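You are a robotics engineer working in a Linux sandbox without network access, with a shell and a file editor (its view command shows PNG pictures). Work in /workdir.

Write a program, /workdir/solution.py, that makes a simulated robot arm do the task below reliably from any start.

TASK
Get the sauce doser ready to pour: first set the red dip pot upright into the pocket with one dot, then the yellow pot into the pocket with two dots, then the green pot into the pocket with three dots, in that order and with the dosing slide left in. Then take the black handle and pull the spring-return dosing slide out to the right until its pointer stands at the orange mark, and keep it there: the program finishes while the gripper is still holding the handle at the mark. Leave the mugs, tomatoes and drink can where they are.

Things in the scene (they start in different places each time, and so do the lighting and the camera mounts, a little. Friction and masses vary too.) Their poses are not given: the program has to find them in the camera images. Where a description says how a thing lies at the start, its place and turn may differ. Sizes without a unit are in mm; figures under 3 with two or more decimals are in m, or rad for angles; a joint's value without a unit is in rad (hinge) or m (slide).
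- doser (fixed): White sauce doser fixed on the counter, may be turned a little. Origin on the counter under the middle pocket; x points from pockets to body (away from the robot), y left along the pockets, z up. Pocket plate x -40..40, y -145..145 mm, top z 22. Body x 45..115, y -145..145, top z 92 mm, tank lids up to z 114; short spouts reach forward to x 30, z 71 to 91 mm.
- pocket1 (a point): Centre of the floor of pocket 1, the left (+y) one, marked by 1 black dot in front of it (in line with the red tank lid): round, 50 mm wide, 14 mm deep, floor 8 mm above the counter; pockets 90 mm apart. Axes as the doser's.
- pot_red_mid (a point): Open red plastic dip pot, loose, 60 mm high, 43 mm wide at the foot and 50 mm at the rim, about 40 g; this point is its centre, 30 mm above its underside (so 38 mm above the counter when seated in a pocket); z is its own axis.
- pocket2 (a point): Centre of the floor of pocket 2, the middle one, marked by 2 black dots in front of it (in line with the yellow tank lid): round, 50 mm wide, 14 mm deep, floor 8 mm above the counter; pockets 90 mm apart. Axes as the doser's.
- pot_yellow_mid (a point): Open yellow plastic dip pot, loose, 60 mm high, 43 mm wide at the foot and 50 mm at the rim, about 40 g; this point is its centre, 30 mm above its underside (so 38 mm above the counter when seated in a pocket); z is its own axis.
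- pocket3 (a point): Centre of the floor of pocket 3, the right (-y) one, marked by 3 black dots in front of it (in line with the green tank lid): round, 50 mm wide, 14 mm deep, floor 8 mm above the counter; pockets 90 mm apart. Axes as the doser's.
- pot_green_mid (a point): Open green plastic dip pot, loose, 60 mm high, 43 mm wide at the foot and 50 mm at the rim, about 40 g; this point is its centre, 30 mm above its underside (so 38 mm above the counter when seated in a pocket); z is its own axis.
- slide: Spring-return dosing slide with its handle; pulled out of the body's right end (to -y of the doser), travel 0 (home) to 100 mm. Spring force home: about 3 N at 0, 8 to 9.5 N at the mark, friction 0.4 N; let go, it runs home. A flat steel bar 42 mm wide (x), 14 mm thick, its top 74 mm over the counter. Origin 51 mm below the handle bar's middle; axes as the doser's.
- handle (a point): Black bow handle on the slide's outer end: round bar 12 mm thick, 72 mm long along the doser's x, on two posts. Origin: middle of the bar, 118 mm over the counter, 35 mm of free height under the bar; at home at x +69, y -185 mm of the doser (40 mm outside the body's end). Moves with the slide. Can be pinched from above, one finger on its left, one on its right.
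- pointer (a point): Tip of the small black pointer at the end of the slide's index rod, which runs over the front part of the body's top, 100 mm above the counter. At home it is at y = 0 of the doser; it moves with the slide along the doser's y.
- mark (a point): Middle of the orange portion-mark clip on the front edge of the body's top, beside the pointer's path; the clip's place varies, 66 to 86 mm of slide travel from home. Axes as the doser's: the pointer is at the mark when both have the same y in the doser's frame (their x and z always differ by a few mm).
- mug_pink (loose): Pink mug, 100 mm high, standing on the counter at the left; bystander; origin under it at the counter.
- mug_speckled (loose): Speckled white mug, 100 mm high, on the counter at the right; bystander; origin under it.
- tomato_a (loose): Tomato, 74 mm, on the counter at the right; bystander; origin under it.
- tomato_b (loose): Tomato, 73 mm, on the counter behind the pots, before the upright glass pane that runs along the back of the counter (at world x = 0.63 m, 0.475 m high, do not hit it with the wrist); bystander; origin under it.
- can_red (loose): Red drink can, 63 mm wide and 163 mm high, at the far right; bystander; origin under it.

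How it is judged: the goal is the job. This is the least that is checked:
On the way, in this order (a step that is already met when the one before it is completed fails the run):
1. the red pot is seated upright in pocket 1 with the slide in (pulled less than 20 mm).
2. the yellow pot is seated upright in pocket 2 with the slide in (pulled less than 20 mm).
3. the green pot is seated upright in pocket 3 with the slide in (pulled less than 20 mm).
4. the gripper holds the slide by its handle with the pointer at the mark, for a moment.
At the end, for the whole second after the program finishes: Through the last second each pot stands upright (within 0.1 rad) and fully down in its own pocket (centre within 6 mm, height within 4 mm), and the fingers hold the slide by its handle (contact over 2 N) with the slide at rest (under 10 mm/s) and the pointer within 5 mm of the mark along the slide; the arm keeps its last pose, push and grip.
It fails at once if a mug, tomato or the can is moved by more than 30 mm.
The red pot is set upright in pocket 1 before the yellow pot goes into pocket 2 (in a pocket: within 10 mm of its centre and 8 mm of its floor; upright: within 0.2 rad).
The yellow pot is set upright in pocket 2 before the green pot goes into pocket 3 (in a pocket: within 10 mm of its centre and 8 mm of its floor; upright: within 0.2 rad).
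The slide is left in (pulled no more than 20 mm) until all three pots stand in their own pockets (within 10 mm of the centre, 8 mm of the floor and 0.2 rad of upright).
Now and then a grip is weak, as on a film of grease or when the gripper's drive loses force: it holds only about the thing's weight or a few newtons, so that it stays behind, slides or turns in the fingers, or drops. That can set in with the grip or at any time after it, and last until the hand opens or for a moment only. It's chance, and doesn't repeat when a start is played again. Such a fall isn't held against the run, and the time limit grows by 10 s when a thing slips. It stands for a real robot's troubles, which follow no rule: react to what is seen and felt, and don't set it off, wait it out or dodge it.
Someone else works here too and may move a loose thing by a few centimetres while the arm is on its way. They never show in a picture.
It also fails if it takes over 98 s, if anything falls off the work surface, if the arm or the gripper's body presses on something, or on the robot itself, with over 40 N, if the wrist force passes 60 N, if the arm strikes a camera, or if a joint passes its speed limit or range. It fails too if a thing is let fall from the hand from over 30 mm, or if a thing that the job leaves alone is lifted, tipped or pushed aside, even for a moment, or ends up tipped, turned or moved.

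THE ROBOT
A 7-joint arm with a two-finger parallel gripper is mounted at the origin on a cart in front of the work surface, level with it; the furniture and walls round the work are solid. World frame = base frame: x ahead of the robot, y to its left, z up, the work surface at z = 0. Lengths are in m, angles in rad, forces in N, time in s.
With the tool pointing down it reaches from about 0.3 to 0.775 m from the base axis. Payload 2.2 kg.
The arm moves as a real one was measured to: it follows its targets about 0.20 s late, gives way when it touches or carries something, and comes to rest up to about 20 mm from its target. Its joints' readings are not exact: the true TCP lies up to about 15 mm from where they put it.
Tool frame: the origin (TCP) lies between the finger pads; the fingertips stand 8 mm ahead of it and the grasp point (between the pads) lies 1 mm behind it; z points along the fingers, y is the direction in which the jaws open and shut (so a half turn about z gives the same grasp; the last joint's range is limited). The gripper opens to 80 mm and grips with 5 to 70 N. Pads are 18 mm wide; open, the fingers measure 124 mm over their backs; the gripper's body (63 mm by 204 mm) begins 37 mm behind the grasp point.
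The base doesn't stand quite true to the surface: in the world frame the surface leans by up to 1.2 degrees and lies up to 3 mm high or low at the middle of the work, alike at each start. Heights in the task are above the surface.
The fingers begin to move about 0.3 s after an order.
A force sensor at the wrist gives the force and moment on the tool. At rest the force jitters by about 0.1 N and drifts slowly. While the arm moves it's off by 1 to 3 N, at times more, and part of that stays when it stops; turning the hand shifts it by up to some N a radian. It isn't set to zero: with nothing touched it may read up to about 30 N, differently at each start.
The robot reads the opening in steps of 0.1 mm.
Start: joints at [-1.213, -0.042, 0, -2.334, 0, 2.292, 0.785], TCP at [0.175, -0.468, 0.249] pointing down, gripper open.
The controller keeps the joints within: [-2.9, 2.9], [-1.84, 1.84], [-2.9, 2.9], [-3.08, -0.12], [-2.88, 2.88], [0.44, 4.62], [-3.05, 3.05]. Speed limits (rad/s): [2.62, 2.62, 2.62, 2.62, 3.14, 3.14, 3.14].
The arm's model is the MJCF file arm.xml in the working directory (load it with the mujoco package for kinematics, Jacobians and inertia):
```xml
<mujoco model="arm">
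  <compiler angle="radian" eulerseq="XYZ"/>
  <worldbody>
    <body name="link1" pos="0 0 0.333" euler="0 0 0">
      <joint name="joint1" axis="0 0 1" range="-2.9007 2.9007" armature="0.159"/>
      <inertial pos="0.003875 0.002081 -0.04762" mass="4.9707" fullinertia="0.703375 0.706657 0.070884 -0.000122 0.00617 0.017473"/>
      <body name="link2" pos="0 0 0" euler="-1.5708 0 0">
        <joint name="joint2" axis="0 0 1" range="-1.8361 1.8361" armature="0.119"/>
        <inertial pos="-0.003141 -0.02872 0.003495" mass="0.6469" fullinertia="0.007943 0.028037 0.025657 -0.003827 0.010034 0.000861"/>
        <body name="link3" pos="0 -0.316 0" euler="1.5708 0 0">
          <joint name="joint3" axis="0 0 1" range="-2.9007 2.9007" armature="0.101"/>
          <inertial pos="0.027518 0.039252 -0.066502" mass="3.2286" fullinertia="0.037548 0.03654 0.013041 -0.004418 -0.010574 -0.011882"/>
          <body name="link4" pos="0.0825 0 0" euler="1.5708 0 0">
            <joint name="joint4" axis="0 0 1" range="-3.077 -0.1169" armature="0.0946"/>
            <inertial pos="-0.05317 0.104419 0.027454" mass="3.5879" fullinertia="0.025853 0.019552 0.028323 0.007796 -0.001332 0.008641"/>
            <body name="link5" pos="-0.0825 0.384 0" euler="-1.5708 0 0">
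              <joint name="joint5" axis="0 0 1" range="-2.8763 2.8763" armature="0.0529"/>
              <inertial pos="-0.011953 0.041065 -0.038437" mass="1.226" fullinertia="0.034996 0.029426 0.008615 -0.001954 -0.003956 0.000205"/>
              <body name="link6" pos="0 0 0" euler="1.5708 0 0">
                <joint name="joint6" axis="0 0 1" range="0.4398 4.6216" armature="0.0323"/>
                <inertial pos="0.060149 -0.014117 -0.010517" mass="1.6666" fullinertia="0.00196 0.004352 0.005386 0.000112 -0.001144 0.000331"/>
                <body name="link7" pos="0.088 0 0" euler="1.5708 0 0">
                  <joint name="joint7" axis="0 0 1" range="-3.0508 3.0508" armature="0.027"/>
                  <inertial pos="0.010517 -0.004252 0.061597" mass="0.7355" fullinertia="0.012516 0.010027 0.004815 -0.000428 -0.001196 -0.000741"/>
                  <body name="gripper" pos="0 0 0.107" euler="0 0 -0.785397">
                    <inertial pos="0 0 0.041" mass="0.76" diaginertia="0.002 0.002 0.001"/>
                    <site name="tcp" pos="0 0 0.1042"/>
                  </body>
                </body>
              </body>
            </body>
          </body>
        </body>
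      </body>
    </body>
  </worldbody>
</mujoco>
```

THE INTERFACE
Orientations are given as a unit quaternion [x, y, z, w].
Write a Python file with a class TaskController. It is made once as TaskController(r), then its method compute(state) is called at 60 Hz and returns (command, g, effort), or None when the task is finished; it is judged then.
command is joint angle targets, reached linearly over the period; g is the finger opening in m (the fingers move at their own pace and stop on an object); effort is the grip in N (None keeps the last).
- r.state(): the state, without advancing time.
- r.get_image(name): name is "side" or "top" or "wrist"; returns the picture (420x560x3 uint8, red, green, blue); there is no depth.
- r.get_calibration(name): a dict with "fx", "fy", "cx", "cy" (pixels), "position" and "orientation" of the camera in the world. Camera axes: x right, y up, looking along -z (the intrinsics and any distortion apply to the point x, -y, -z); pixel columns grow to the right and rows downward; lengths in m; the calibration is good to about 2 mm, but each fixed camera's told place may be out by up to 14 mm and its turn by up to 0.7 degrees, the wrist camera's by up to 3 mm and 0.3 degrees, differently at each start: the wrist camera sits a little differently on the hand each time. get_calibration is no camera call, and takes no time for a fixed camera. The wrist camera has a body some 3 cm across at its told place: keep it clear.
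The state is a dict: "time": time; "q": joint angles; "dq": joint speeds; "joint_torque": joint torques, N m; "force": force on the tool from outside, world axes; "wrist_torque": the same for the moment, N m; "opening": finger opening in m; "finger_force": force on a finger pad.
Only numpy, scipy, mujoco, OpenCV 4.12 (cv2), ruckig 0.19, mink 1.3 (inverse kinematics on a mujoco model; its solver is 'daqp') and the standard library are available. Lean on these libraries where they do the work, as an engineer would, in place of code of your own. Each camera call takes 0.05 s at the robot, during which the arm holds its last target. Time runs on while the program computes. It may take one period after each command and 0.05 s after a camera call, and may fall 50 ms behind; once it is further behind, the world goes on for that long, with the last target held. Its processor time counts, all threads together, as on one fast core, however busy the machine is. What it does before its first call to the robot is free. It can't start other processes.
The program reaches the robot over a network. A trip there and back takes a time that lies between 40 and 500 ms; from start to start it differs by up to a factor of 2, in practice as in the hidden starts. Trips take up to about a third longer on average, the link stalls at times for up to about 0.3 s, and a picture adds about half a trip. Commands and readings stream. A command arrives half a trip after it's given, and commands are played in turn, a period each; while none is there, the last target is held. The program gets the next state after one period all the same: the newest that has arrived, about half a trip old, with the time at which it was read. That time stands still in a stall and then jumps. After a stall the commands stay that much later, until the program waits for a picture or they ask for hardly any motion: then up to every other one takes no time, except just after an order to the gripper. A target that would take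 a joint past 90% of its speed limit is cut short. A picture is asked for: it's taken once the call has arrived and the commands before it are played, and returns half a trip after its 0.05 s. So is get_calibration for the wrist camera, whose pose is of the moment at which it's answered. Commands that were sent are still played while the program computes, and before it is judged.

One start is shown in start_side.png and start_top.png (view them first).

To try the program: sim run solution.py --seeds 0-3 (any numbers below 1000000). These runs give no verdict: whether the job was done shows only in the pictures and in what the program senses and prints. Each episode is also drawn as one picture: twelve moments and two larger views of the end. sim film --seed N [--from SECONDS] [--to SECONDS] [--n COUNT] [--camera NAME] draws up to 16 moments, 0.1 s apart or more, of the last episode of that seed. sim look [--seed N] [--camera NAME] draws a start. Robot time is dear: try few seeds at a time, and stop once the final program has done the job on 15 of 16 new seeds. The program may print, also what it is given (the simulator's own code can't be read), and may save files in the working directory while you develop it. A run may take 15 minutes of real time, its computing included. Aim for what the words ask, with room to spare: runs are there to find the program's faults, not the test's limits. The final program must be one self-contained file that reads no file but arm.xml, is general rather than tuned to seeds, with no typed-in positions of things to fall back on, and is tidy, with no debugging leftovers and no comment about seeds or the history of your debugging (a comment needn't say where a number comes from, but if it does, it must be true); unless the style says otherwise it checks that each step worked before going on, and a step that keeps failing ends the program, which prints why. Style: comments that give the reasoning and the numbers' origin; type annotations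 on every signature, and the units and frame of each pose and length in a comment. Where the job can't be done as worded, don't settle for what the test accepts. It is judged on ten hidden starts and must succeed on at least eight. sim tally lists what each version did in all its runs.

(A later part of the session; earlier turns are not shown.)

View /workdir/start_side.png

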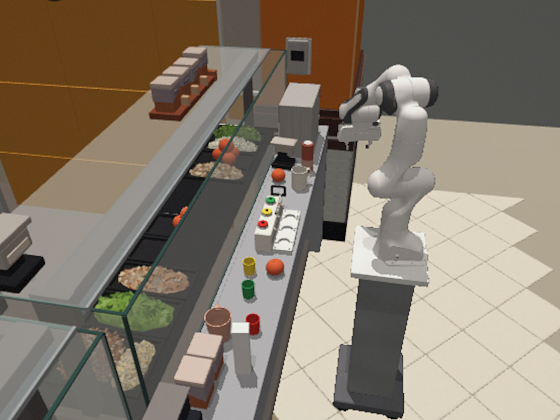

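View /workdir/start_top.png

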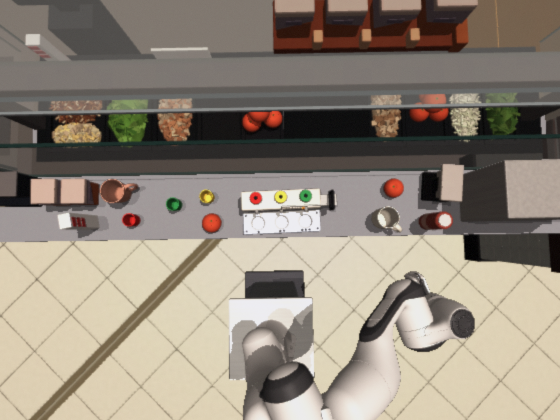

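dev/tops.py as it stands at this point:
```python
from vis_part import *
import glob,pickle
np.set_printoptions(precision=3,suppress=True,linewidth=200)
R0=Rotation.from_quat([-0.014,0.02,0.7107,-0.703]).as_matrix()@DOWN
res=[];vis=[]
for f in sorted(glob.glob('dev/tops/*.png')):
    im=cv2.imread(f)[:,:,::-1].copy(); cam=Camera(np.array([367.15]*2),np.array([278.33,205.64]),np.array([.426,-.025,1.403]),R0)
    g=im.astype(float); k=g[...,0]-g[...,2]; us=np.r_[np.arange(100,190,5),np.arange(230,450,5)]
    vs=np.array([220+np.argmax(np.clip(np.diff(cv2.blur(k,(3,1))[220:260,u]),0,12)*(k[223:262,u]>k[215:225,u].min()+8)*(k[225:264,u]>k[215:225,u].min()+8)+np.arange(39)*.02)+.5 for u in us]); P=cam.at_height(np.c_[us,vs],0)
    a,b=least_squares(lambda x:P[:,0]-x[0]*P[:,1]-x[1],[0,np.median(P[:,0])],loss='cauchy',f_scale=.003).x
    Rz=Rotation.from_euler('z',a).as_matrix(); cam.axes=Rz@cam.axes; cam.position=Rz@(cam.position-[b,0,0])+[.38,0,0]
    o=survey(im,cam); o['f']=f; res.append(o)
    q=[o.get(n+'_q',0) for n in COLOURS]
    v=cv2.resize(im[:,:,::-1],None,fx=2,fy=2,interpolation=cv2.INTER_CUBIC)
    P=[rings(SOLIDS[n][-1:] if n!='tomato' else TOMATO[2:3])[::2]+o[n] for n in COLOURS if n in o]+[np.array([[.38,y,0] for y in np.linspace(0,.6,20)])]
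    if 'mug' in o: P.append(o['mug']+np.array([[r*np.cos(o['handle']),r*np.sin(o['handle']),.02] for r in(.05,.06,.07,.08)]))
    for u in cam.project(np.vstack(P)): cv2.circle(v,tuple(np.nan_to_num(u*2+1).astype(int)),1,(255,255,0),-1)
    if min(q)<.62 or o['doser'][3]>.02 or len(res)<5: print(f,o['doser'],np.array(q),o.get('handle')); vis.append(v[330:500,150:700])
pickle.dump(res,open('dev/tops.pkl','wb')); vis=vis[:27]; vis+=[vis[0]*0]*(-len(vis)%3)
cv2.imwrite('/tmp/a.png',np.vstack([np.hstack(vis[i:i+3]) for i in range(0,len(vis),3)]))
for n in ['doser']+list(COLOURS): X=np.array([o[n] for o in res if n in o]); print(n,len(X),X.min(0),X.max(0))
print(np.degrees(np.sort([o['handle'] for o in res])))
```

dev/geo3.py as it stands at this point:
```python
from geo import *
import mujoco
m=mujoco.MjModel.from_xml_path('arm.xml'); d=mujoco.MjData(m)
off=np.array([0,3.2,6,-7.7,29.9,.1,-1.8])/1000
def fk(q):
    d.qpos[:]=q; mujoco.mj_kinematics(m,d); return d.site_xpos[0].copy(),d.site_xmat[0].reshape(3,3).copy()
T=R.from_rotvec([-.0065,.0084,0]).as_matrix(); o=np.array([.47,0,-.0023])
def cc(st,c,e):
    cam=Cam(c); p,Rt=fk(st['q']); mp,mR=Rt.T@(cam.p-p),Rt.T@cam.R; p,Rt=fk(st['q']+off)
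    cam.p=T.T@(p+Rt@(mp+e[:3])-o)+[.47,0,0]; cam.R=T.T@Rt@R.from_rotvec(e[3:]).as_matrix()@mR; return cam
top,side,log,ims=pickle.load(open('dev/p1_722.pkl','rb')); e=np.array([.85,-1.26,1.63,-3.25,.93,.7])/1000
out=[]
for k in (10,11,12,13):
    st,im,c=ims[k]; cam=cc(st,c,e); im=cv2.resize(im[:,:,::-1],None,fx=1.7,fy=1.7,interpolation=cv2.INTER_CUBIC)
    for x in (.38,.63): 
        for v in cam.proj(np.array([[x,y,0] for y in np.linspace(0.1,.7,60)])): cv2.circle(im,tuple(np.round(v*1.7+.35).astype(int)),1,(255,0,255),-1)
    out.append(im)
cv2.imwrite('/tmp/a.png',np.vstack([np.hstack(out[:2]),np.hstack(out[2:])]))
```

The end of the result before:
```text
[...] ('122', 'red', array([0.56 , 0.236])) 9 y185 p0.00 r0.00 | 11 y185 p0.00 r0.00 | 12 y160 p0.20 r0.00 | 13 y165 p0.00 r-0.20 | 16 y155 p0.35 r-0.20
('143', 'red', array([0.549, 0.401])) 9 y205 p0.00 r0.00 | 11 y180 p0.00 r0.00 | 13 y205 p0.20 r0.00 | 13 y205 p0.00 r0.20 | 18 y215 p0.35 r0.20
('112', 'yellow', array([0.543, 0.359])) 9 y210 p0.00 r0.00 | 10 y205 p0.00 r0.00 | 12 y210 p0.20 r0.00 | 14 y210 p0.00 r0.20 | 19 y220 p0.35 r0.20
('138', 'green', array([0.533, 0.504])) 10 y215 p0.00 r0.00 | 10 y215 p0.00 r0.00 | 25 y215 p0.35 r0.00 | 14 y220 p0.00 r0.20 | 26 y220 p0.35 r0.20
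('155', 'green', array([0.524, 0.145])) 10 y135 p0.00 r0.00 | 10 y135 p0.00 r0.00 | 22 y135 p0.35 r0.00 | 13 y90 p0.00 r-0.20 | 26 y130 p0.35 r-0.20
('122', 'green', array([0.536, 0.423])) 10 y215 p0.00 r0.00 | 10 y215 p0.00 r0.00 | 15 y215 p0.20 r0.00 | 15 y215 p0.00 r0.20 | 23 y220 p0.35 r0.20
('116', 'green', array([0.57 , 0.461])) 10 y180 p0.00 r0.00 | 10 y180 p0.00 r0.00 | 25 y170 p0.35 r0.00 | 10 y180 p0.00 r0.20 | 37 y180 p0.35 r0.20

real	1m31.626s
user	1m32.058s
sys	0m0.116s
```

```bash
cd /workdir; cat > solution.py <<'E'
"""Load the sauce doser with three pots, then hold its dosing slide at the mark.

The top camera gives a rough map. The wrist camera measures everything that is touched,
just before it is touched, and checks each step afterwards.

Units are m, rad, N and s unless a comment says otherwise. Frames:
  counter  the world frame, levelled so that the counter's surface is z = 0 (the default)
  doser    origin under the middle pocket, x towards the body, y left, z up
  tool     origin at the TCP, z along the fingers, y along the jaws, the camera on the +x side
A hand "pose" is [x, y, z, yaw, pitch, roll, swivel]: the TCP in the counter frame, ZYX Euler
angles away from pointing straight down, and the angle of joint 3, which places the elbow.
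"""
from __future__ import annotations

import itertools
from collections.abc import Callable, Generator
from dataclasses import dataclass
from typing import Any

import cv2
import mink
import mujoco
import numpy as np
import ruckig
from scipy.optimize import least_squares
from scipy.spatial.transform import Rotation

Array = np.ndarray
State = dict[str, Any]
Step = Generator[None, None, Any]  # yields once per control period

DT = 1 / 60
FLIP = np.diag([1.0, -1.0, -1.0])  # half a turn about x
UP = np.array([0.0, 0.0, 1.0])


class StepFailed(Exception):
    """A check showed that a step did not work."""


# ------------------------------------------------------------------------------ the arm

# Fitted to wrist pictures of the doser from many arm poses; alike in every start measured.
JOINT_OFFSET = np.array([0.0, 3.2, 6.0, -7.7, 29.9, 0.1, -1.8]) * 1e-3  # true minus read, rad
COUNTER_LEAN = np.array([-6.5, 8.4, 0.0]) * 1e-3  # rotation vector in the world frame, rad
COUNTER_POINT = np.array([0.47, 0.0, -0.0023])  # a point of the surface, world frame, m

# The drives act as springs and dampers in the joints and at the flange. These values were
# fitted to joint torques logged in free motion (SI units; damping of joints 3, 5 estimated).
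JOINT_STIFFNESS = np.array([40.0, 30.0, 50.0, 25.0, 35.0, 25.0, 10.0])
JOINT_DAMPING = np.array([5.6, 9.0, 7.0, 7.0, 4.5, 2.6, 1.5])
FLANGE_STIFFNESS = np.array([400.0, 400.0, 400.0, 15.0, 15.0, 15.0])
FLANGE_DAMPING = np.array([37.0, 37.0, 37.0, 2.0, 2.0, 2.0])
FRICTION = np.array([0.81, 0.60, 0.75, 0.65, 0.81, 0.62, 0.365])  # N m
FRICTION_PER_LOAD = np.array([0.0, 0.016, 0.0, 0.009, 0.0, 0.0, 0.0])  # share of gravity torque
TORQUE_BIAS = np.array([0.27, -0.30, 0.26, 0.11, 0.02, 0.14, 0.0])  # N m
UNMODELLED_WEIGHT = 3.3  # N at the flange


def hand_axes(angles: Array) -> Array:
    """Tool axes in the counter frame for [yaw, pitch, roll] (rad); takes stacks too."""
    return Rotation.from_euler("ZYX", angles).as_matrix() @ FLIP


def hand_angles(axes: Array) -> Array:
    """[yaw, pitch, roll] (rad) of tool axes, yaw in the range that joint 7 can turn through."""
    angles = Rotation.from_matrix(axes @ FLIP).as_euler("ZYX")
    angles[0] = (angles[0] + np.pi / 2) % (2 * np.pi) - np.pi / 2
    return angles


class Arm:
    """Kinematics in the counter frame, and the joint targets that make the soft arm track."""

    def __init__(self) -> None:
        self.model = mujoco.MjModel.from_xml_path("arm.xml")
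        level = Rotation.from_rotvec(-COUNTER_LEAN)
        base = self.model.body("link1")
        base.pos = level.apply(base.pos - COUNTER_POINT) + COUNTER_POINT * [1, 1, 0]
        base.quat = np.roll(level.as_quat(), 1)
        self.data = mujoco.MjData(self.model)
        self.plan = mink.Configuration(self.model)
        self.tcp_task = mink.FrameTask("tcp", "site", position_cost=1.0, orientation_cost=0.3)
        self.elbow_task = mink.PostureTask(self.model, cost=0.1 * np.eye(7)[2])
        self.limits = [mink.ConfigurationLimit(self.model, min_distance_from_limits=0.06)]
        self.velocity = np.zeros(7)  # planned, rad/s
        self.direction = np.zeros(7)  # the way each joint last moved, -1..1

    def tcp(self, q: Array) -> tuple[Array, Array]:
        """TCP position (m) and tool axes in the counter frame for joint readings q (rad)."""
        self.data.qpos[:] = q + JOINT_OFFSET
        mujoco.mj_kinematics(self.model, self.data)
        return self.data.site_xpos[0].copy(), self.data.site_xmat[0].reshape(3, 3).copy()

    def start_at(self, q: Array) -> Array:
        """Start planning from joint readings q (rad); returns the hand's pose."""
        self.plan.update(q + JOINT_OFFSET)
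        position, axes = self.tcp(q)
        return np.r_[position, hand_angles(axes), self.plan.q[2]]

    def command(self, pose: Array, push: Array) -> Array:
        """Joint targets (rad) for the next pose, with the TCP pushing by `push` (N, counter).

        Sent plain angles, the arm sticks up to 10 mm short. So the target leads the plan by
        the stretch that its springs need to overcome friction, damping and load.
        """
        before = self.plan.q
        self.tcp_task.set_target(mink.SE3.from_rotation_and_translation(
            mink.SO3.from_matrix(hand_axes(pose[3:6])), pose[:3]))
        self.elbow_task.set_target(pose[6] * np.eye(7)[2])
        for _ in range(2):
            rate = mink.solve_ik(self.plan, [self.tcp_task, self.elbow_task], DT, "daqp",
                                 damping=1e-8, limits=self.limits)
            self.plan.integrate_inplace(rate, DT)
        q = self.plan.q
        velocity = (q - before) / DT
        acceleration, self.velocity = (velocity - self.velocity) / DT, velocity
        # Friction turns over after 0.4 mrad of reverse travel, spread over several periods.
        self.direction = np.clip(self.direction + np.clip((q - before) / 2e-4, -0.3, 0.3), -1, 1)

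        self.data.qpos[:] = q
        mujoco.mj_forward(self.model, self.data)
        flange, tip, inertial = np.zeros((6, 7)), np.zeros((3, 7)), np.zeros(7)
        mujoco.mj_jacBody(self.model, self.data, flange[:3], flange[3:],
                          self.model.body("gripper").id)
        mujoco.mj_jacSite(self.model, self.data, tip, None, 0)
        mujoco.mj_mulM(self.model, self.data, inertial, acceleration)
        damping = JOINT_DAMPING * velocity + flange.T @ (FLANGE_DAMPING * (flange @ velocity))
        friction = self.direction * (FRICTION + FRICTION_PER_LOAD * np.abs(self.data.qfrc_bias))
        # Slightly less than full compensation, so that model errors cause no overshoot.
        torque = (0.8 * (damping + inertial) + 0.95 * friction + TORQUE_BIAS
                  + UNMODELLED_WEIGHT * flange[2] + tip.T @ push)
        stiffness = np.diag(JOINT_STIFFNESS) + flange.T @ (FLANGE_STIFFNESS[:, None] * flange)
        return q - JOINT_OFFSET + np.linalg.solve(stiffness, torque)


# ------------------------------------------------------------------- shapes of the things

def rings(profile: list[tuple[float, float]], count: int = 32) -> Array:
    """Points (m) on a solid of revolution about z, from (radius, z) pairs (m)."""
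    a = np.linspace(0, 2 * np.pi, count, endpoint=False)
    return np.vstack([np.c_[r * np.cos(a), r * np.sin(a), np.full(count, z)] for r, z in profile])


def grid(xs: Any, ys: Any, zs: Any) -> Array:
    """Every combination of the given coordinates, one point per row."""
    return np.array(list(itertools.product(xs, ys, zs)))


POTS = ("red", "yellow", "green")  # in the order of the job
POT_HALF = 0.030  # half a pot's height, m
# Outlines about each thing's centre, m. Sizes are the task's; the mug's radii and its
# handle (outwards, sideways, up from the mug's centre) were measured in wrist pictures.
SHAPE = {name: rings([(0.0215, -POT_HALF), (0.025, POT_HALF)]) for name in POTS}
SHAPE["tomato"] = rings([(0.037 * np.cos(a), 0.035 * np.sin(a))
                         for a in np.radians([-60, -30, -10, 10, 30, 50, 70])], 24)
SHAPE["mug"] = rings([(0.040, -0.050), (0.042, 0.050)])
MUG_HANDLE = np.array([[r, side, z] for side in (-0.007, 0.007) for r, z in
                       [(0.05, 0.042), (0.06, 0.04), (0.07, 0.037), (0.078, 0.03), (0.083, 0.015)]])

# Doser frame, m. From the task, except for the dots, screws and lid centres, which were
# measured in wrist pictures.
POCKET = {"red": np.array([0.0, 0.09, 0.008]), "yellow": np.array([0.0, 0.0, 0.008]),
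          "green": np.array([0.0, -0.09, 0.008])}  # centres of the floors
PLATE_TOP = 0.022
SPOTS = np.vstack([grid([-0.033], [0.09, 0.007, -0.007, -0.076, -0.09, -0.104], [PLATE_TOP]),
                   grid([-0.03, 0.03], [-0.135, 0.135], [PLATE_TOP])])  # dots, then screws
LIDS = grid([0.087], [0.09, 0.0, -0.09], [0.106])
HANDLE_HOME = np.array([0.069, -0.185, 0.118])
MARK_TRAVEL = (0.066, 0.086)
DOSER_POINTS = np.vstack([
    grid(np.linspace(0.045, 0.115, 6), np.linspace(-0.145, 0.145, 21), [0.092]),  # body
    grid(np.linspace(-0.04, 0.04, 5), np.linspace(-0.145, 0.145, 15), [PLATE_TOP]),
    grid([0.03], [-0.09, 0.0, 0.09], [0.091]),  # spouts
    *[rings([(0.022, 0.008)], 12) + lid for lid in LIDS]])
GLASS_X = 0.63  # the pane along the back of the counter, m


@dataclass
class Thing:
    """A loose thing: its centre (m) and the unit vector along its own axis, counter frame."""
    centre: Array
    axis: Array

    def points(self, shape: Array) -> Array:
        """The points of `shape` (m, about the thing's centre) in the counter frame."""
        side = np.array([1.0, 0, 0] if abs(self.axis[0]) < 0.8 else [0, 1.0, 0])
        side -= self.axis * (side @ self.axis)
        side /= np.linalg.norm(side)
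        return shape @ np.array([side, np.cross(self.axis, side), self.axis]) + self.centre

    def tilt(self) -> float:
        """Angle from upright, rad."""
        return float(np.arccos(np.clip(self.axis[2], -1, 1)))


def standing(name: str, position: Array) -> Thing:
    """The named thing upright on the counter at position[:2] (m)."""
    return Thing(np.r_[position[:2], SHAPE[name][:, 2].max()], UP)


def from_doser(doser: Array, points: Array) -> Array:
    """Doser-frame points in the counter frame (m); `doser` is [x, y, z, yaw] (m, rad)."""
    return Rotation.from_euler("z", doser[3]).apply(points) + doser[:3]


def to_doser(doser: Array, points: Array) -> Array:
    """Counter-frame points in the doser frame (m)."""
    return Rotation.from_euler("z", -doser[3]).apply(points - doser[:3])


# -------------------------------------------------------------------------------- vision

# Hue range (degrees) and saturation range of each colour, read off pictures under varied
# light. The top camera's pictures are paler.
Colour = tuple[float, float, float, float]
TOP_COLOUR = {"red": (-14, 4.5, 0.3, 1), "yellow": (40, 70, 0.28, 1), "green": (110, 160, 0.2, 1),
              "tomato": (4.5, 12, 0.42, 1), "mug": (9, 26, 0.2, 0.56)}
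WRIST_COLOUR = {"red": (-14, 7, 0.45, 1), "yellow": (42, 70, 0.5, 1), "green": (115, 160, 0.4, 1),
                "tomato": (8, 22, 0.66, 1), "mug": (9, 26, 0.3, 0.64), "mark": (16, 38, 0.6, 1)}
NORMALS = rings([(1.0, 0.0)], 120)[:, :2]  # directions in a picture


@dataclass
class View:
    """A picture and the pinhole camera that took it (x right, y down, z ahead)."""
    image: Array
    lens: Array  # fx, fy, cx, cy in pixels
    position: Array  # counter frame, m
    axes: Array

    def project(self, points: Array) -> Array:
        """Pixels of counter-frame points (m)."""
        local = (points - self.position) @ self.axes
        return local[..., :2] / np.maximum(local[..., 2:], 1e-3) * self.lens[:2] + self.lens[2:]

    def at_height(self, pixels: Array, z: float) -> Array:
        """Counter-frame points (m) where the pixels' rays pass height z (m)."""
        flat = (pixels - self.lens[2:]) / self.lens[:2]
        rays = np.concatenate([flat, np.ones_like(flat[..., :1])], axis=-1) @ self.axes.T
        return self.position + rays * (z - self.position[2]) / rays[..., 2:]

    def mask(self, colour: Colour) -> Array:
        """1 where the picture has the colour."""
        hue, saturation, value = cv2.split(
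            cv2.cvtColor(self.image.astype(np.float32), cv2.COLOR_RGB2HSV))
        match = (((hue - colour[0]) % 360 < colour[1] - colour[0]) & (value > 15)
                 & (saturation > colour[2]) & (saturation <= colour[3]))
        return cv2.medianBlur(match.astype(np.uint8), 3)

    def outlines(self, colour: Colour, min_area: float) -> list[Array]:
        """Outlines (pixels) of the colour's patches that exceed min_area (pixels)."""
        contours, _ = cv2.findContours(self.mask(colour), cv2.RETR_EXTERNAL, cv2.CHAIN_APPROX_NONE)
        return [c[:, 0].astype(np.float32) for c in contours if cv2.contourArea(c) > min_area]

    def sharpen(self, outline: Array) -> Array:
        """Move an outline to where the colour has faded by half, whatever lies behind it."""
        tangent = np.roll(outline, -3, axis=0) - np.roll(outline, 3, axis=0)
        outward = tangent[:, ::-1] * [-1, 1] / (np.linalg.norm(tangent, axis=1)[:, None] + 1e-6)
        steps = np.arange(-1.5, 3.1, 0.5)
        at = (outline[:, None] + steps[:, None] * outward[:, None]).astype(np.float32)
        samples = cv2.remap(self.image, at[..., 0], at[..., 1], cv2.INTER_LINEAR,
                            borderMode=cv2.BORDER_REPLICATE).astype(float)
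        chroma = np.ptp(samples, axis=2)
        chroma -= chroma[:, -1:]
        inside = np.clip(chroma / np.maximum(chroma[:, :4].max(axis=1, keepdims=True), 1), 0, 1)
        edge = outline + outward * (0.25 + 0.5 * inside[:, 4:].sum(axis=1, keepdims=True))
        size = np.array(self.image.shape[1::-1])
        return edge[((outline > 1) & (outline < size - 2)).all(axis=1)]  # not the frame's edge

    def outside(self, solid: Array, pixels: Array) -> Array:
        """How far pixels lie outside the silhouette of the convex solid (points in m)."""
        return (pixels @ NORMALS.T - (self.project(solid) @ NORMALS.T).max(axis=0)).max(axis=1)

    def dark_spots(self) -> Array:
        """Centres (pixels) of small, round, dark patches: the plate's dots and screws."""
        grey = self.image.max(axis=2)
        around = cv2.morphologyEx(grey, cv2.MORPH_CLOSE, np.ones((21, 21), np.uint8))
        found = np.zeros((0, 2))
        for darkness in (0.3, 0.58):  # the stricter level parts a dot from a shadow's edge
            _, _, stats, centres = cv2.connectedComponentsWithStats(
                (grey < darkness * around).astype(np.uint8))
            _, _, w, h, area = stats.T
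            found = np.vstack([found, centres[(area > 14) & (area < 400) & (area > 0.62 * w * h)
                                              & (w < 1.7 * h) & (h < 1.7 * w)]])
        return found


def centroid(outline: Array) -> Array:
    """Centre (pixels) of the area inside an outline."""
    moments = cv2.moments(outline)
    return np.array([moments["m10"], moments["m01"]]) / moments["m00"]


def fit_outline(view: View, name: str, edge: Array, thing_at: Callable[[Array], Thing],
                spread: Array) -> tuple[Thing, float]:
    """Fit a thing's silhouette to edge pixels; returns it and the share of it that is borne out.

    thing_at(x) places the thing, and x is expected within `spread` of zero. The robust loss
    ignores the edges of whatever hides a part of it, such as the fingers.
    """
    few = edge[::max(1, len(edge) // 100)]

    def residuals(x: Array) -> Array:
        return np.r_[view.outside(thing_at(x).points(SHAPE[name]), few), 0.5 * x / spread]

    x = np.zeros(len(spread))
    for scale in (4.0, 0.7):  # pixels: first to catch on, then to be exact
        x = least_squares(residuals, x, loss="cauchy", f_scale=scale, x_scale=spread,
                          max_nfev=15, ftol=1e-3).x
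    solid = thing_at(x).points(SHAPE[name])
    hull = cv2.convexHull(view.project(solid).astype(np.float32))
    # An 8-connected outline has about 0.9 pixels per pixel of length.
    share = (np.abs(view.outside(solid, edge)) < 1.3).sum() / (0.9 * cv2.arcLength(hull, True))
    return thing_at(x), float(share)


def fit_standing(view: View, name: str, edge: Array, guess: Array) -> tuple[Thing, float]:
    """Fit a thing standing on the counter near `guess` (m)."""
    return fit_outline(view, name, edge, lambda x: standing(name, guess[:2] + x), np.full(2, 0.03))


def fit_free(view: View, name: str, edge: Array, guess: Thing) -> tuple[Thing, float]:
    """Fit a pot's position and tilt, starting from `guess`."""
    return fit_outline(
        view, name, edge,
        lambda x: Thing(guess.centre + x[:3], Rotation.from_rotvec(x[3:]).apply(guess.axis)),
        np.array([0.01, 0.01, 0.01, 0.1, 0.1, 0.1]))


def outline_near(view: View, name: str, thing: Thing) -> Array | None:
    """Edge pixels of the thing's colour that lie close to where it is expected."""
    solid = thing.points(SHAPE[name])
    reach = 0.015 * view.lens[0] / np.linalg.norm(thing.centre - view.position)  # 15 mm
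    edges = [view.sharpen(o) for o in view.outlines(WRIST_COLOUR[name], 150)]
    edge = np.vstack([np.zeros((0, 2)), *edges])
    edge = edge[np.abs(view.outside(solid, edge)) < reach]
    return edge if len(edge) > 40 else None


def disc_peaks(view: View, name: str, radius: float, z: float) -> list[tuple[float, Array]]:
    """(score, position in m) of round patches of this radius at height z (m), best first."""
    size = radius * view.lens[0] / (view.position[2] - z)
    half = int(size + 4)
    distance = np.hypot(*np.mgrid[-half:half + 1, -half:half + 1])
    disc, ring = distance < size, (distance > size + 1) & (distance < size + 4)
    score = cv2.filter2D(view.mask(TOP_COLOUR[name]).astype(np.float32), -1,
                         disc / disc.sum() - ring / ring.sum())
    score = cv2.GaussianBlur(score, (0, 0), 1.0)
    rows, columns = np.nonzero((score > 0.25) & (score == cv2.dilate(score, np.ones((9, 9)))))
    peaks = [(float(score[v, u]), view.at_height(np.array([u, v]), z))
             for v, u in zip(rows, columns)]
    # Keep what is within the arm's reach and in front of the glass.
    return sorted(((s, p) for s, p in peaks if 0.3 < p[0] < GLASS_X and abs(p[1]) < 0.68),
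                  key=lambda peak: -peak[0])


def survey(view: View) -> tuple[Array, dict[str, Thing]]:
    """Rough doser pose [x, y, z, yaw] (m, rad) and the things on its left, from the top view."""
    best, doser = 0.02, None  # the three lids, in a row, must fit to within 20 mm
    for row in itertools.product(*(disc_peaks(view, name, 0.021, LIDS[0, 2]) for name in POTS)):
        lids = np.array([position for _, position in row])
        along = lids[0] - lids[2]
        pose = np.array([0.0, 0.0, 0.0, np.arctan2(-along[0], along[1])])
        pose[:3] = (lids - from_doser(pose, LIDS)).mean(axis=0)
        misfit = np.linalg.norm(lids - from_doser(pose, LIDS))
        if misfit < best and abs(pose[3]) < 0.4:
            best, doser = misfit, pose
    if doser is None:
        raise StepFailed("the doser's lids are not in the top picture")
    things = {}
    for name, shape in SHAPE.items():
        for _, position in disc_peaks(view, name, shape[:, 0].max(), 1.2 * shape[:, 2].max()):
            if to_doser(doser, position)[1] > 0.145:
                things[name] = standing(name, position)
                break
        else:
            raise StepFailed(f"'{name}' is not in the top picture")
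    return doser, things


def mug_handle_heading(view: View, colour: Colour, mug: Thing) -> float | None:
    """Direction (rad about z) in which the mug's handle sticks out, if it shows."""
    pixels = np.argwhere(view.mask(colour))[:, ::-1].astype(float)
    arms = (view.at_height(pixels, 0.06) - mug.centre)[:, :2]
    # Only the side that faces the pots matters; brown boxes stand on the other one.
    near = (np.linalg.norm(arms, axis=1) < 0.095) & (arms[:, 1] < 0)
    pixel = np.linalg.norm(mug.centre - view.position) / view.lens[0]  # m
    arms = arms[near][view.outside(mug.points(SHAPE["mug"]), pixels[near]) > 0.008 / pixel]
    if len(arms) * pixel ** 2 < 1e-4:
        return None
    return float(np.median(np.arctan2(arms[:, 1], arms[:, 0])))


class WristCamera:
    """Builds wrist views, and fits the doser's pose and the camera's mount to the plate's spots."""

    def __init__(self, calibration: dict[str, Any], told_tcp: tuple[Array, Array]) -> None:
        position, axes = told_tcp
        told = view_from(calibration, np.zeros(0))
        self.lens = told.lens
        self.offset = axes.T @ (told.position - position)  # tool frame, m
        self.turn = axes.T @ told.axes
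        self.error = np.zeros(6)  # of the mount: shift (m) and rotation vector (rad), tool frame
        self.sightings: list[tuple[tuple[Array, Array], Array, Array]] = []  # TCP, spots, pixels

    def view(self, image: Array, tcp: tuple[Array, Array], error: Array | None = None) -> View:
        """The view for a picture taken with the TCP at (position in m, axes)."""
        error = self.error if error is None else error
        return View(image, self.lens, tcp[0] + tcp[1] @ (self.offset + error[:3]),
                    tcp[1] @ Rotation.from_rotvec(error[3:]).as_matrix() @ self.turn)

    def locate_doser(self, image: Array, tcp: tuple[Array, Array], doser: Array,
                     doubt: float) -> Array | None:
        """Better doser pose, given one good to `doubt` (m); None if too few spots show."""
        view = self.view(image, tcp)
        pixels = view.dark_spots()
        if len(pixels) == 0:
            return None
        seen = view.at_height(pixels, PLATE_TOP + doser[2])
        # Try laying each spot of the model on each one seen, and keep the best overlay.
        best, gaps = 0.0, None
        for turn in (0.0, -doubt, doubt) if doubt > 0.02 else (0.0,):
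            model = from_doser(doser + [0, 0, 0, 0.7 * turn], SPOTS)
            shifts = (seen[None] - model[:, None]).reshape(-1, 3)
            for shift in shifts[np.linalg.norm(shifts, axis=1) < doubt]:
                trial = np.linalg.norm(model[:, None] + shift - seen[None], axis=2)
                score = np.exp(-trial.min(axis=1) / 0.003).sum()
                if score > best:
                    best, gaps = score, trial
        if gaps is None:
            return None
        matched = gaps.min(axis=1) < 0.004
        if matched.sum() < (5 if doubt > 0.02 else 2):
            return None
        self.sightings.append((tcp, SPOTS[matched], pixels[gaps.argmin(axis=1)[matched]]))

        # The doser stands on the counter, and the task bounds the mount's error.
        spread = np.array([0.0005, 0.002, 0.002, 0.002, 0.003, 0.003, 0.003])

        def residuals(x: Array) -> Array:
            misses = [self.view(image, at, x[4:]).project(from_doser(x[:4], spots)) - found
                      for at, spots, found in self.sightings]
            return np.r_[np.vstack(misses).ravel(), 0.4 * np.r_[x[2], x[4:]] / spread]

        x = least_squares(residuals, np.r_[doser, self.error], loss="soft_l1", f_scale=0.5,
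                          x_scale=0.002, max_nfev=20, ftol=1e-4).x
        self.error = x[4:]
        return x[:4]


def view_from(calibration: dict[str, Any], image: Array) -> View:
    """A view with the camera where the robot says it is."""
    return View(image, np.array([calibration[key] for key in ("fx", "fy", "cx", "cy")]),
                np.array(calibration["position"]),
                Rotation.from_quat(calibration["orientation"]).as_matrix() @ FLIP)


# ------------------------------------------------------------------------------ clearance

POT_OPENING = 0.066  # 8 mm of play on each side of a pot's rim, m
GRIP_DEPTH = 0.009  # of the TCP under the rim: the pads' full length bears on the pot, m
# Boxes round the hand as (low corner, high corner), tool frame, m: the body with the wrist
# above it, the camera, and each finger's tip and root at POT_OPENING.
HAND_BOXES = np.array(
    [[(-0.0315, -0.102, -0.16), (0.0315, 0.102, -0.038)],
     [(-0.05, -0.05, -0.2), (0.05, 0.05, -0.1)],
     [(0.06, -0.044, -0.12), (0.1, -0.004, -0.065)]]
    + [[(-0.01, side * POT_OPENING / 2, top), (0.01, side * (POT_OPENING / 2 + thick), bottom)]
       for side in (-1, 1) for thick, top, bottom in [(0.013, -0.012, 0.008), (0.022, -0.038, -0.012)]])
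HAND_CORNERS = np.vstack([grid(*box.T) for box in HAND_BOXES])


def clearance(poses: Array, obstacles: Array) -> Array:
    """For each hand pose, the gap (m) to the obstacle points (counter frame) and the glass."""
    axes = hand_axes(poses[:, 3:6])
    gap = GLASS_X - poses[:, 0] - (axes[:, 0] @ HAND_CORNERS.T).max(axis=1)
    local = ((obstacles[None] - poses[:, None, :3]) @ axes).astype(np.float32)
    for low, high in HAND_BOXES.astype(np.float32):
        x, y, z = np.moveaxis(np.abs(local - (low + high) / 2) - np.abs(high - low) / 2, 2, 0)
        away = np.sqrt(np.maximum(x, 0) ** 2 + np.maximum(y, 0) ** 2 + np.maximum(z, 0) ** 2)
        within = np.minimum(np.maximum(np.maximum(x, y), z), 0)
        gap = np.minimum(gap, (away + within).min(axis=1, initial=1.0))
    return gap


def plan_grasp(pot: Thing, obstacles: Array) -> tuple[Array, float]:
    """The hand pose for gripping a standing pot under its rim, and its clearance (m).

    The long gripper body passes lower than the mug and the doser, with the glass close behind,
    so the hand is turned, and if need be tilted, until it clears them. It always leans a little
    towards the camera's side, which later keeps its body away from the spouts.
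    """
    point = pot.centre + pot.axis * (POT_HALF - GRIP_DEPTH)
    near = obstacles[np.linalg.norm(obstacles[:, :2] - point[:2], axis=1) < 0.14]
    near = near[near[:, 2] > point[2] - 0.025]
    near = np.vstack([near, near[near[:, 2] > 0.08] - 0.03 * UP])  # also met on the way down
    yaw_limit = np.arctan2(point[1], point[0]) + np.pi / 4 + 2.9  # where joint 7 runs out
    yaws = np.radians(np.arange(70, 256, 5))
    angles = grid(yaws[yaws < yaw_limit], [0.15, 0.35], [0.0, -0.1, 0.1, -0.2, 0.2])
    poses = np.c_[np.tile(point, (len(angles), 1)), angles, np.zeros(len(angles))]
    gaps = clearance(poses, near)
    # Beyond 15 mm more room buys nothing, and the plainest grasp wins.
    awkward = np.abs(angles - [np.pi, 0.15, 0.0]) @ [0.001, 0.008, 0.02]
    best = np.argmax(np.minimum(gaps, 0.015) - awkward)
    return poses[best], float(gaps[best])


def carry_height(start: Array, goal: Array, hang: float, obstacles: Array) -> float:
    """Lowest TCP height (m) at which the hand, and a pot whose foot hangs `hang` (m) under the
    TCP, pass everything between two poses."""
    path = np.linspace(start, goal, 25)
    under = np.linalg.norm(obstacles[None, :, :2] - path[:, None, :2], axis=2).min(axis=0) < 0.04
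    path[:, 2] = obstacles[under, 2].max(initial=0.0) + 0.015 + hang
    while path[0, 2] < 0.15 and clearance(path, obstacles).min() < 0.012:
        path[:, 2] += 0.01
    return float(path[0, 2])


# -------------------------------------------------------------------------------- the job

ATTEMPTS = 4
FREE_HEIGHT = 0.15  # TCP height at which the empty hand passes the lids and the handle, m
LOOK_HEIGHT = 0.20  # TCP height from which the wrist camera sees a pot's neighbours too, m
FAST, SLOW = 0.35, 0.06  # TCP speeds in the open and near contact, m/s
POT_GRIP, HANDLE_GRIP = 25.0, 50.0  # N, far above a pot's 0.4 N and the spring's 9.5 N
HANDLE_THICKNESS = 0.012  # m


class TaskController:
    """Runs the job as a generator that advances by one control period per compute() call."""

    def __init__(self, r: Any) -> None:
        self.arm = Arm()
        self.robot = r
        self.state: State = r.state()
        self.pose = self.arm.start_at(self.state["q"])  # commanded
        self.push = np.zeros(3)  # N, counter frame
        self.opening, self.effort = 0.08, POT_GRIP  # m, N
        self.doser = np.zeros(4)  # x, y, z (m), yaw (rad), counter frame
        self.things: dict[str, Thing] = {}
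        self.mug_heading = -np.pi / 2  # the handle is taken to face the pots until it is seen

        calibration = r.get_calibration("wrist")
        # The call's round trip, plus the arm's own lag, is how late a command's effect shows.
        self.delay = r.state()["time"] - self.state["time"] + 0.2
        told = mujoco.MjModel.from_xml_path("arm.xml")
        data = mujoco.MjData(told)
        data.qpos[:] = r.state()["q"]
        mujoco.mj_kinematics(told, data)
        self.wrist = WristCamera(calibration, (data.site_xpos[0], data.site_xmat[0].reshape(3, 3)))
        self.job = self.run()

    def compute(self, state: State) -> tuple[Array, float, float] | None:
        """Joint targets (rad), finger opening (m) and grip (N), or None at the end."""
        self.state = state
        try:
            next(self.job)
        except StopIteration:
            return None
        except StepFailed as failure:
            self.report(f"stopping: {failure}")
            return None
        return self.arm.command(self.pose, self.push), self.opening, self.effort

    def report(self, text: str) -> None:
        """Print a line of progress."""
        print(f"{self.state['time']:5.1f} s  {text}")

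    def run(self) -> Step:
        """The whole job."""
        yield from self.map_scene()
        for name in POTS:
            yield from self.insist(f"seating the {name} pot", self.load_pot, name)
        travel = yield from self.insist("reading the mark", self.read_mark)
        yield from self.insist("pulling the slide", self.pull_slide, travel)

    def insist(self, what: str, step: Callable[..., Step], *arguments: Any) -> Step:
        """Run a step until its checks pass, at most ATTEMPTS times."""
        for _ in range(ATTEMPTS):
            try:
                return (yield from step(*arguments))
            except StepFailed as failure:
                self.report(f"{what}: {failure}")
        raise StepFailed(f"{what} failed {ATTEMPTS} times")

    # Motion and sensing.

    def tcp(self) -> tuple[Array, Array]:
        """Measured TCP position (m) and tool axes, counter frame."""
        return self.arm.tcp(self.state["q"])

    def wait(self, seconds: float) -> Step:
        """Hold still for this long on the robot's clock."""
        end = self.state["time"] + seconds
        while self.state["time"] < end:
            yield

    def move(self, goal: Array, speed: float = FAST,
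             stop: Callable[[], bool] | None = None) -> Step:
        """Move straight to a pose at `speed` (m/s), braking early if stop() comes true."""
        planner, request = ruckig.Ruckig(7, DT), ruckig.InputParameter(7)
        result = ruckig.OutputParameter(7)
        request.current_position, request.target_position = self.pose.tolist(), goal.tolist()
        request.max_velocity = [speed] * 3 + [1.5, 1.0, 1.0, 1.0]
        request.max_acceleration = [1.0] * 3 + [4.0, 3.0, 3.0, 3.0]
        request.max_jerk = [6.0] * 3 + [20.0] * 4
        request.synchronization = ruckig.Synchronization.Phase
        working = True
        while working:
            if stop is not None and stop():
                request.control_interface = ruckig.ControlInterface.Velocity
            working = planner.update(request, result) == ruckig.Result.Working
            result.pass_to_input(request)
            self.pose = np.array(result.new_position)
            yield

    def settle(self) -> Step:
        """Wait until the commands sent have played out and the arm is at rest."""
        yield from self.wait(self.delay)
        end = self.state["time"] + 1.0
        while np.abs(self.state["dq"]).max() > 0.01 and self.state["time"] < end:
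            yield

    def at_height(self, z: float) -> Array:
        """The commanded pose with its height changed to z (m)."""
        return np.r_[self.pose[:2], z, self.pose[3:]]

    def travel(self, goal: Array) -> Step:
        """Take the empty hand to a pose, crossing the counter above everything on it."""
        if self.pose[2] < FREE_HEIGHT:
            yield from self.move(self.at_height(FREE_HEIGHT))
        yield from self.move(np.r_[goal[:2], max(goal[2], FREE_HEIGHT), goal[3:]])
        yield from self.move(goal)

    def lower(self, goal: Array) -> Step:
        """Move slowly to a pose, feeling for contact; returns how far short it ends (m)."""
        free = self.state["force"]
        # The reading is off by up to 3 N while the arm moves.
        yield from self.move(goal, SLOW, lambda: np.linalg.norm(self.state["force"] - free) > 6)
        yield from self.settle()
        return float(np.linalg.norm(self.tcp()[0] - goal[:3]))

    def fingers(self, opening: float, effort: float) -> Step:
        """Order the fingers to an opening (m) with a grip (N), and wait until they stop."""
        self.opening, self.effort = opening, effort
        before, end = self.state["opening"], self.state["time"] + self.delay + 1.5
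        while self.state["time"] < end:
            last = self.state["opening"]
            yield from self.wait(0.1)
            now = self.state["opening"]
            if abs(now - last) < 0.0003 and (abs(now - before) > 0.002 or abs(now - opening) < 0.002):
                return

    def look(self, for_doser: float = 0.0) -> Step:
        """Settle and return a wrist view; refit the doser first if its doubt (m) is given."""
        yield from self.settle()
        image = self.robot.get_image("wrist")
        self.state = self.robot.state()
        if for_doser:
            doser = self.wrist.locate_doser(image, self.tcp(), self.doser, for_doser)
            if doser is not None:
                self.doser = doser
            elif for_doser > 0.02:
                raise StepFailed("the plate's dots are not in the wrist picture")
        return self.wrist.view(image, self.tcp())

    def doser_pose(self, point: Any, yaw: float = np.pi, swivel: float = 0.0) -> Array:
        """Hand pose pointing down at a doser-frame point (m). At a yaw of pi from the doser's
        the jaws lie along the pockets and the camera is on the robot's side."""
        return np.r_[from_doser(self.doser, np.array(point)), self.doser[3] + yaw, 0, 0, swivel]

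    # The map.

    def map_scene(self) -> Step:
        """Find everything from above, then fix the doser and the camera's mount from close by."""
        top = view_from(self.robot.get_calibration("top"), self.robot.get_image("top"))
        self.doser, self.things = survey(top)
        heading = mug_handle_heading(top, TOP_COLOUR["mug"], self.things["mug"])
        self.mug_heading = self.mug_heading if heading is None else heading
        rough = self.doser
        # Two views a quarter turn apart tell the mount's error from the doser's position.
        for yaw in (np.pi / 2, np.pi):
            yield from self.insist("finding the doser", self.sight_doser, yaw)
        for thing in self.things.values():  # the top camera is as far off for these
            thing.centre[:2] += (self.doser - rough)[:2]

    def sight_doser(self, yaw: float) -> Step:
        """Look at the whole plate, with the hand at this yaw (rad) from the doser's."""
        yield from self.travel(self.doser_pose([0.0, 0.0, LOOK_HEIGHT + 0.02], yaw))
        yield from self.look(for_doser=0.045)  # the top camera may be 14 mm and 0.7 degrees out

    def obstacles(self, skip: str) -> Array:
        """Points (m, counter frame) on everything but the named pot."""
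        handle = Rotation.from_euler("z", self.mug_heading).apply(MUG_HANDLE)
        return np.vstack([from_doser(self.doser, DOSER_POINTS), handle + self.things["mug"].centre]
                         + [thing.points(SHAPE[name]) for name, thing in self.things.items()
                            if name != skip])

    def refresh(self, view: View, name: str) -> bool:
        """Update a thing standing on the counter from a wrist view; tells whether it shows."""
        known = self.things[name]
        best, found = 0.3, None  # at least this share of the silhouette must be borne out
        for outline in view.outlines(WRIST_COLOUR[name], 400):
            guess = view.at_height(centroid(outline), known.centre[2])
            edge = view.sharpen(outline)
            if np.linalg.norm(guess - known.centre) > 0.1 or len(edge) < 40:
                continue
            for start in (known.centre, guess):
                thing, share = fit_standing(view, name, edge, start)
                if share > best:
                    best, found = share, thing
                if share > 0.7:
                    break
        if found is not None:
            self.things[name] = found
        return found is not None

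    def refresh_around(self, view: View, name: str) -> None:
        """Update the neighbours of the named pot that the hand could touch."""
        for other, thing in self.things.items():
            close = np.linalg.norm(thing.centre - self.things[name].centre) < 0.2
            if other == name or not close or to_doser(self.doser, thing.centre)[1] < 0.145:
                continue
            if self.refresh(view, other) and other == "mug":
                heading = mug_handle_heading(view, WRIST_COLOUR["mug"], self.things["mug"])
                self.mug_heading = self.mug_heading if heading is None else heading

    # The pots.

    def load_pot(self, name: str) -> Step:
        """Take a pot from the counter to its pocket."""
        yield from self.grip_pot(name)
        yield from self.seat_pot(name)

    def grip_pot(self, name: str) -> Step:
        """Find the pot afresh and close the fingers on it."""
        self.opening = POT_OPENING
        x, y, _ = self.things[name].centre
        yield from self.travel(np.array([min(x + 0.03, GLASS_X - 0.08), y + 0.02, LOOK_HEIGHT,
                                         np.pi, 0, 0, 0]))
        view = yield from self.look()
        if not self.refresh(view, name):
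            raise StepFailed("it is not to be seen")
        self.refresh_around(view, name)
        for _ in range(ATTEMPTS):
            planned = self.things[name].centre
            grasp, gap = plan_grasp(self.things[name], self.obstacles(name))
            if gap < 0.002:
                raise StepFailed("there is no room for the hand")
            # Someone may move the pot meanwhile, so look again from just over its rim.
            yield from self.travel(grasp + 0.035 * np.eye(7)[2])
            view = yield from self.look()
            if not self.refresh(view, name):
                raise StepFailed("it is gone from under the hand")
            shift = self.things[name].centre - planned
            if np.linalg.norm(shift) < 0.004:
                break
        else:
            raise StepFailed("it keeps moving")
        grasp[:3] += shift
        if (yield from self.lower(grasp)) > 0.005:
            raise StepFailed("the hand met something on the way down")
        yield from self.fingers(0.0, POT_GRIP)
        if not self.holding_pot():
            yield from self.fingers(POT_OPENING, POT_GRIP)
            raise StepFailed("the fingers did not close on it")
        self.report(f"{name} pot gripped with {gap * 1000:.0f} mm of room")

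    def holding_pot(self) -> bool:
        """Whether the fingers stand as far apart as a pot is wide (43 to 50 mm)."""
        return 0.040 < self.state["opening"] < 0.056

    def see_held(self, name: str, expected: Thing, for_doser: float = 0.0) -> Step:
        """Measure the held pot; it and `expected` are in the tool frame."""
        view = yield from self.look(for_doser)
        position, axes = self.tcp()
        guess = Thing(position + axes @ expected.centre, axes @ expected.axis)
        edge = outline_near(view, name, guess)
        if edge is None or not self.holding_pot():
            raise StepFailed("it is no longer in the hand")
        pot, share = fit_free(view, name, edge, guess)
        if share < 0.4:
            raise StepFailed("it has slipped in the hand")
        return Thing(axes.T @ (pot.centre - position), axes.T @ pot.axis)

    def over_pocket(self, name: str, held: Thing, height: float) -> Array:
        """Hand pose that has the held pot upright, its foot `height` (m) over its pocket's floor."""
        x, y, z = -held.axis * [1, -1, -1] * -1  # the pot's axis for a hand pointing straight down
        angles = np.array([self.doser[3] + np.pi, -np.arcsin(x), np.arctan2(y, z)])
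        centre = from_doser(self.doser, POCKET[name] + (POT_HALF + height) * UP)
        return np.r_[centre - hand_axes(angles) @ held.centre, angles, 0.0]

    def seat_pot(self, name: str) -> Step:
        """Carry the gripped pot to its pocket, let go and check how it stands."""
        position, axes = self.tcp()
        pot = self.things[name]
        held = Thing(axes.T @ (pot.centre - position), axes.T @ pot.axis)
        height = carry_height(self.pose, self.over_pocket(name, held, 0.0),
                              position[2] - pot.centre[2] + POT_HALF, self.obstacles(name))
        yield from self.move(self.at_height(height))
        held = yield from self.see_held(name, held)
        hover = self.over_pocket(name, held, 0.024)  # the foot 10 mm over the plate
        yield from self.move(np.r_[hover[:2], height, hover[3:]])
        yield from self.move(hover, 0.15)
        held = yield from self.see_held(name, held, for_doser=0.008)
        yield from self.move(self.over_pocket(name, held, 0.020), SLOW)
        short = yield from self.lower(self.over_pocket(name, held, -0.001))
        if short > 0.005:
            raise StepFailed("it does not go into its pocket")
        yield from self.fingers(POT_OPENING, POT_GRIP)
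        self.things[name] = Thing(from_doser(self.doser, POCKET[name] + POT_HALF * UP), UP)
        yield from self.move(self.at_height(FREE_HEIGHT))
        view = yield from self.look()
        if not self.is_seated(view, name):
            raise StepFailed("it does not stand in its pocket")

    def is_seated(self, view: View, name: str) -> bool:
        """Whether the view shows the pot upright on its pocket's floor."""
        seated = Thing(from_doser(self.doser, POCKET[name] + POT_HALF * UP), UP)
        edge = outline_near(view, name, seated)
        if edge is None:
            return False
        pot, share = fit_free(view, name, edge, seated)
        miss = pot.centre - seated.centre
        self.report(f"{name} pot: {np.hypot(*miss[:2]) * 1000:.1f} mm off centre, "
                    f"{miss[2] * 1000:+.1f} mm high, tilted {pot.tilt():.2f} rad")
        return share > 0.4 and np.hypot(*miss[:2]) < 0.005 and abs(miss[2]) < 0.004 and pot.tilt() < 0.08

    # The slide.

    def read_mark(self) -> Step:
        """Check all three pots, and return the slide's travel to the mark (m)."""
        # Straight in front of the clip (the camera is 24 mm right of the TCP), its height
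        # hardly affects where along the slide it appears.
        yield from self.travel(self.doser_pose([0.02, 0.024 - np.mean(MARK_TRAVEL), 0.21]))
        view = yield from self.look(for_doser=0.008)
        for name in POTS:
            if not self.is_seated(view, name):
                raise StepFailed(f"the {name} pot is not seated")
        for outline in view.outlines(WRIST_COLOUR["mark"], 60):
            x, y, _ = to_doser(self.doser, view.at_height(centroid(outline), 0.088))
            if abs(x - 0.045) < 0.015 and MARK_TRAVEL[0] - 0.004 < -y < MARK_TRAVEL[1] + 0.004:
                self.report(f"mark at {-y * 1000:.1f} mm of travel")
                return float(-y)
        raise StepFailed("the orange clip is not to be seen")

    def holding_handle(self) -> bool:
        """Whether both fingers are shut on the handle's bar."""
        return abs(self.state["opening"] - HANDLE_THICKNESS) < 0.002 and self.state["finger_force"] > 12

    def pull_slide(self, travel: float) -> Step:
        """Pinch the handle, pull it out by `travel` (m) and check that it stays there."""
        swivel = -0.5  # swings the elbow aside, as joint 7 alone runs out of turn here
        grasp = self.doser_pose(HANDLE_HOME, swivel=swivel)
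        self.opening = 0.045
        yield from self.travel(grasp + 0.035 * np.eye(7)[2])
        yield from self.look(for_doser=0.008)
        grasp = self.doser_pose(HANDLE_HOME, swivel=swivel)
        if (yield from self.lower(grasp)) > 0.005:
            raise StepFailed("the hand met something on the way down")
        yield from self.fingers(0.0, HANDLE_GRIP)
        if not self.holding_handle():
            raise StepFailed("the fingers did not close on the handle")
        outward = from_doser(self.doser, np.array([0.0, -1.0, 0.0])) - self.doser[:3]
        unloaded = self.state["force"]
        for _ in self.move(self.doser_pose(HANDLE_HOME - [0, travel, 0], swivel=swivel), SLOW):
            self.push = outward * 8.5 * ((self.pose - grasp)[:3] @ outward) / travel
            yield
        for _ in range(6):
            yield from self.look(for_doser=0.008)
            miss = travel - (HANDLE_HOME - to_doser(self.doser, self.tcp()[0]))[1]
            load = (unloaded - self.state["force"]) @ outward
            self.report(f"slide {miss * 1000:+.1f} mm from the mark, pulling {load:.1f} N")
            if abs(miss) < 0.0008:
                return
            yield from self.move(self.pose + np.r_[outward * miss, np.zeros(4)], SLOW)
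        raise StepFailed("the slide does not come to rest at the mark")
E
sed -i 's/x, y, z = -held.axis \* \[1, -1, -1\] \* -1 /x, y, z = FLIP @ held.axis /' solution.py
cat > dev/wrap.py <<'E'

import pickle, os
_Base=TaskController
class TaskController(_Base):
    def __init__(s,r):
        s.log=[]; s.ims=[]; super().__init__(r); s.id=int(abs(s.state['force'][0])*1000); print('id',s.id,'delay',s.delay)
    def look(s,*a,**k):
        v=yield from super().look(*a,**k)
        s.ims.append(dict(st=s.state,im=v.image,lens=v.lens,pos=v.position,axes=v.axes,tcp=s.tcp(),pose=s.pose.copy(),doser=s.doser.copy(),err=s.wrist.error.copy(),things={n:(t.centre.copy(),t.axis.copy()) for n,t in s.things.items()},head=s.mug_heading)); return v
    def see_held(s,*a,**k):
        h=yield from super().see_held(*a,**k); print('   held',(h.centre*1000).round(1),h.axis.round(3),'world',(s.tcp()[1]@h.axis).round(3),'ang',s.pose[3:6].round(2),s.state['opening']); return h
    def compute(s,st):
        try: c=super().compute(st)
        except Exception:
            import traceback; print(traceback.format_exc()); c=None
        if c is None: pickle.dump(dict(log=s.log,ims=s.ims),open('dev/runs/%d.pkl'%s.id,'wb'))
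        else: s.log.append((st,c[0],s.pose.copy(),s.tcp()[0],c[1]))
        return c
E
mkdir -p dev/runs; cat > dev/go.sh <<'E'
cd /workdir; cat solution.py dev/wrap.py $2 > dev/try.py; sim run dev/try.py --seeds $1
E
cat > dev/tops2.py <<'E'
import sys; sys.path.insert(0,'.')
from solution import *
import glob,time
R0=Rotation.from_quat([-0.014,0.02,0.7107,-0.703]).as_matrix()@FLIP; vis=[]
for f in sorted(glob.glob('dev/tops/*.png')):
    im=cv2.imread(f)[:,:,::-1].copy(); V=View(im,np.array([367.15,367.15,278.33,205.64]),np.array([.426,-.025,1.403]),R0)
    v=cv2.resize(im[:,:,::-1],None,fx=1.6,fy=1.6,interpolation=cv2.INTER_CUBIC)
    try:
        t=time.time(); d,T=survey(V); h=mug_handle_heading(V,TOP_COLOUR['mug'],T['mug']); t=time.time()-t
        if h is None: print(f,'no handle'); h=0
        P=[th.points(SHAPE[n])[-32::2] if n!='tomato' else th.points(SHAPE[n])[48:72:2] for n,th in T.items()]+[from_doser(d,LIDS),Rotation.from_euler('z',h).apply(MUG_HANDLE)+T['mug'].centre]
        for u in V.project(np.vstack(P)): cv2.circle(v,tuple((u*1.6+.8).astype(int)),1,(255,255,0),-1)
    except StepFailed as e: print(f,e)
    vis.append(v[272:385,125:520])
print(t); cv2.imwrite('/tmp/a.png',np.vstack([np.hstack(vis[i:i+5]) for i in range(0,80,5)]))
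a=Arm()
for sw in (-.6,-.3,0,.3,.6):
    a.start_at(np.array([-.5,.3,0,-2.1,0,2.4,-2.5]))
    for i in range(30): a.command(np.array([.52,-.45,.118,np.pi+.1,0,0,sw]),np.zeros(3))
    print(sw,a.plan.q.round(2))
E
python dev/tops2.py
```

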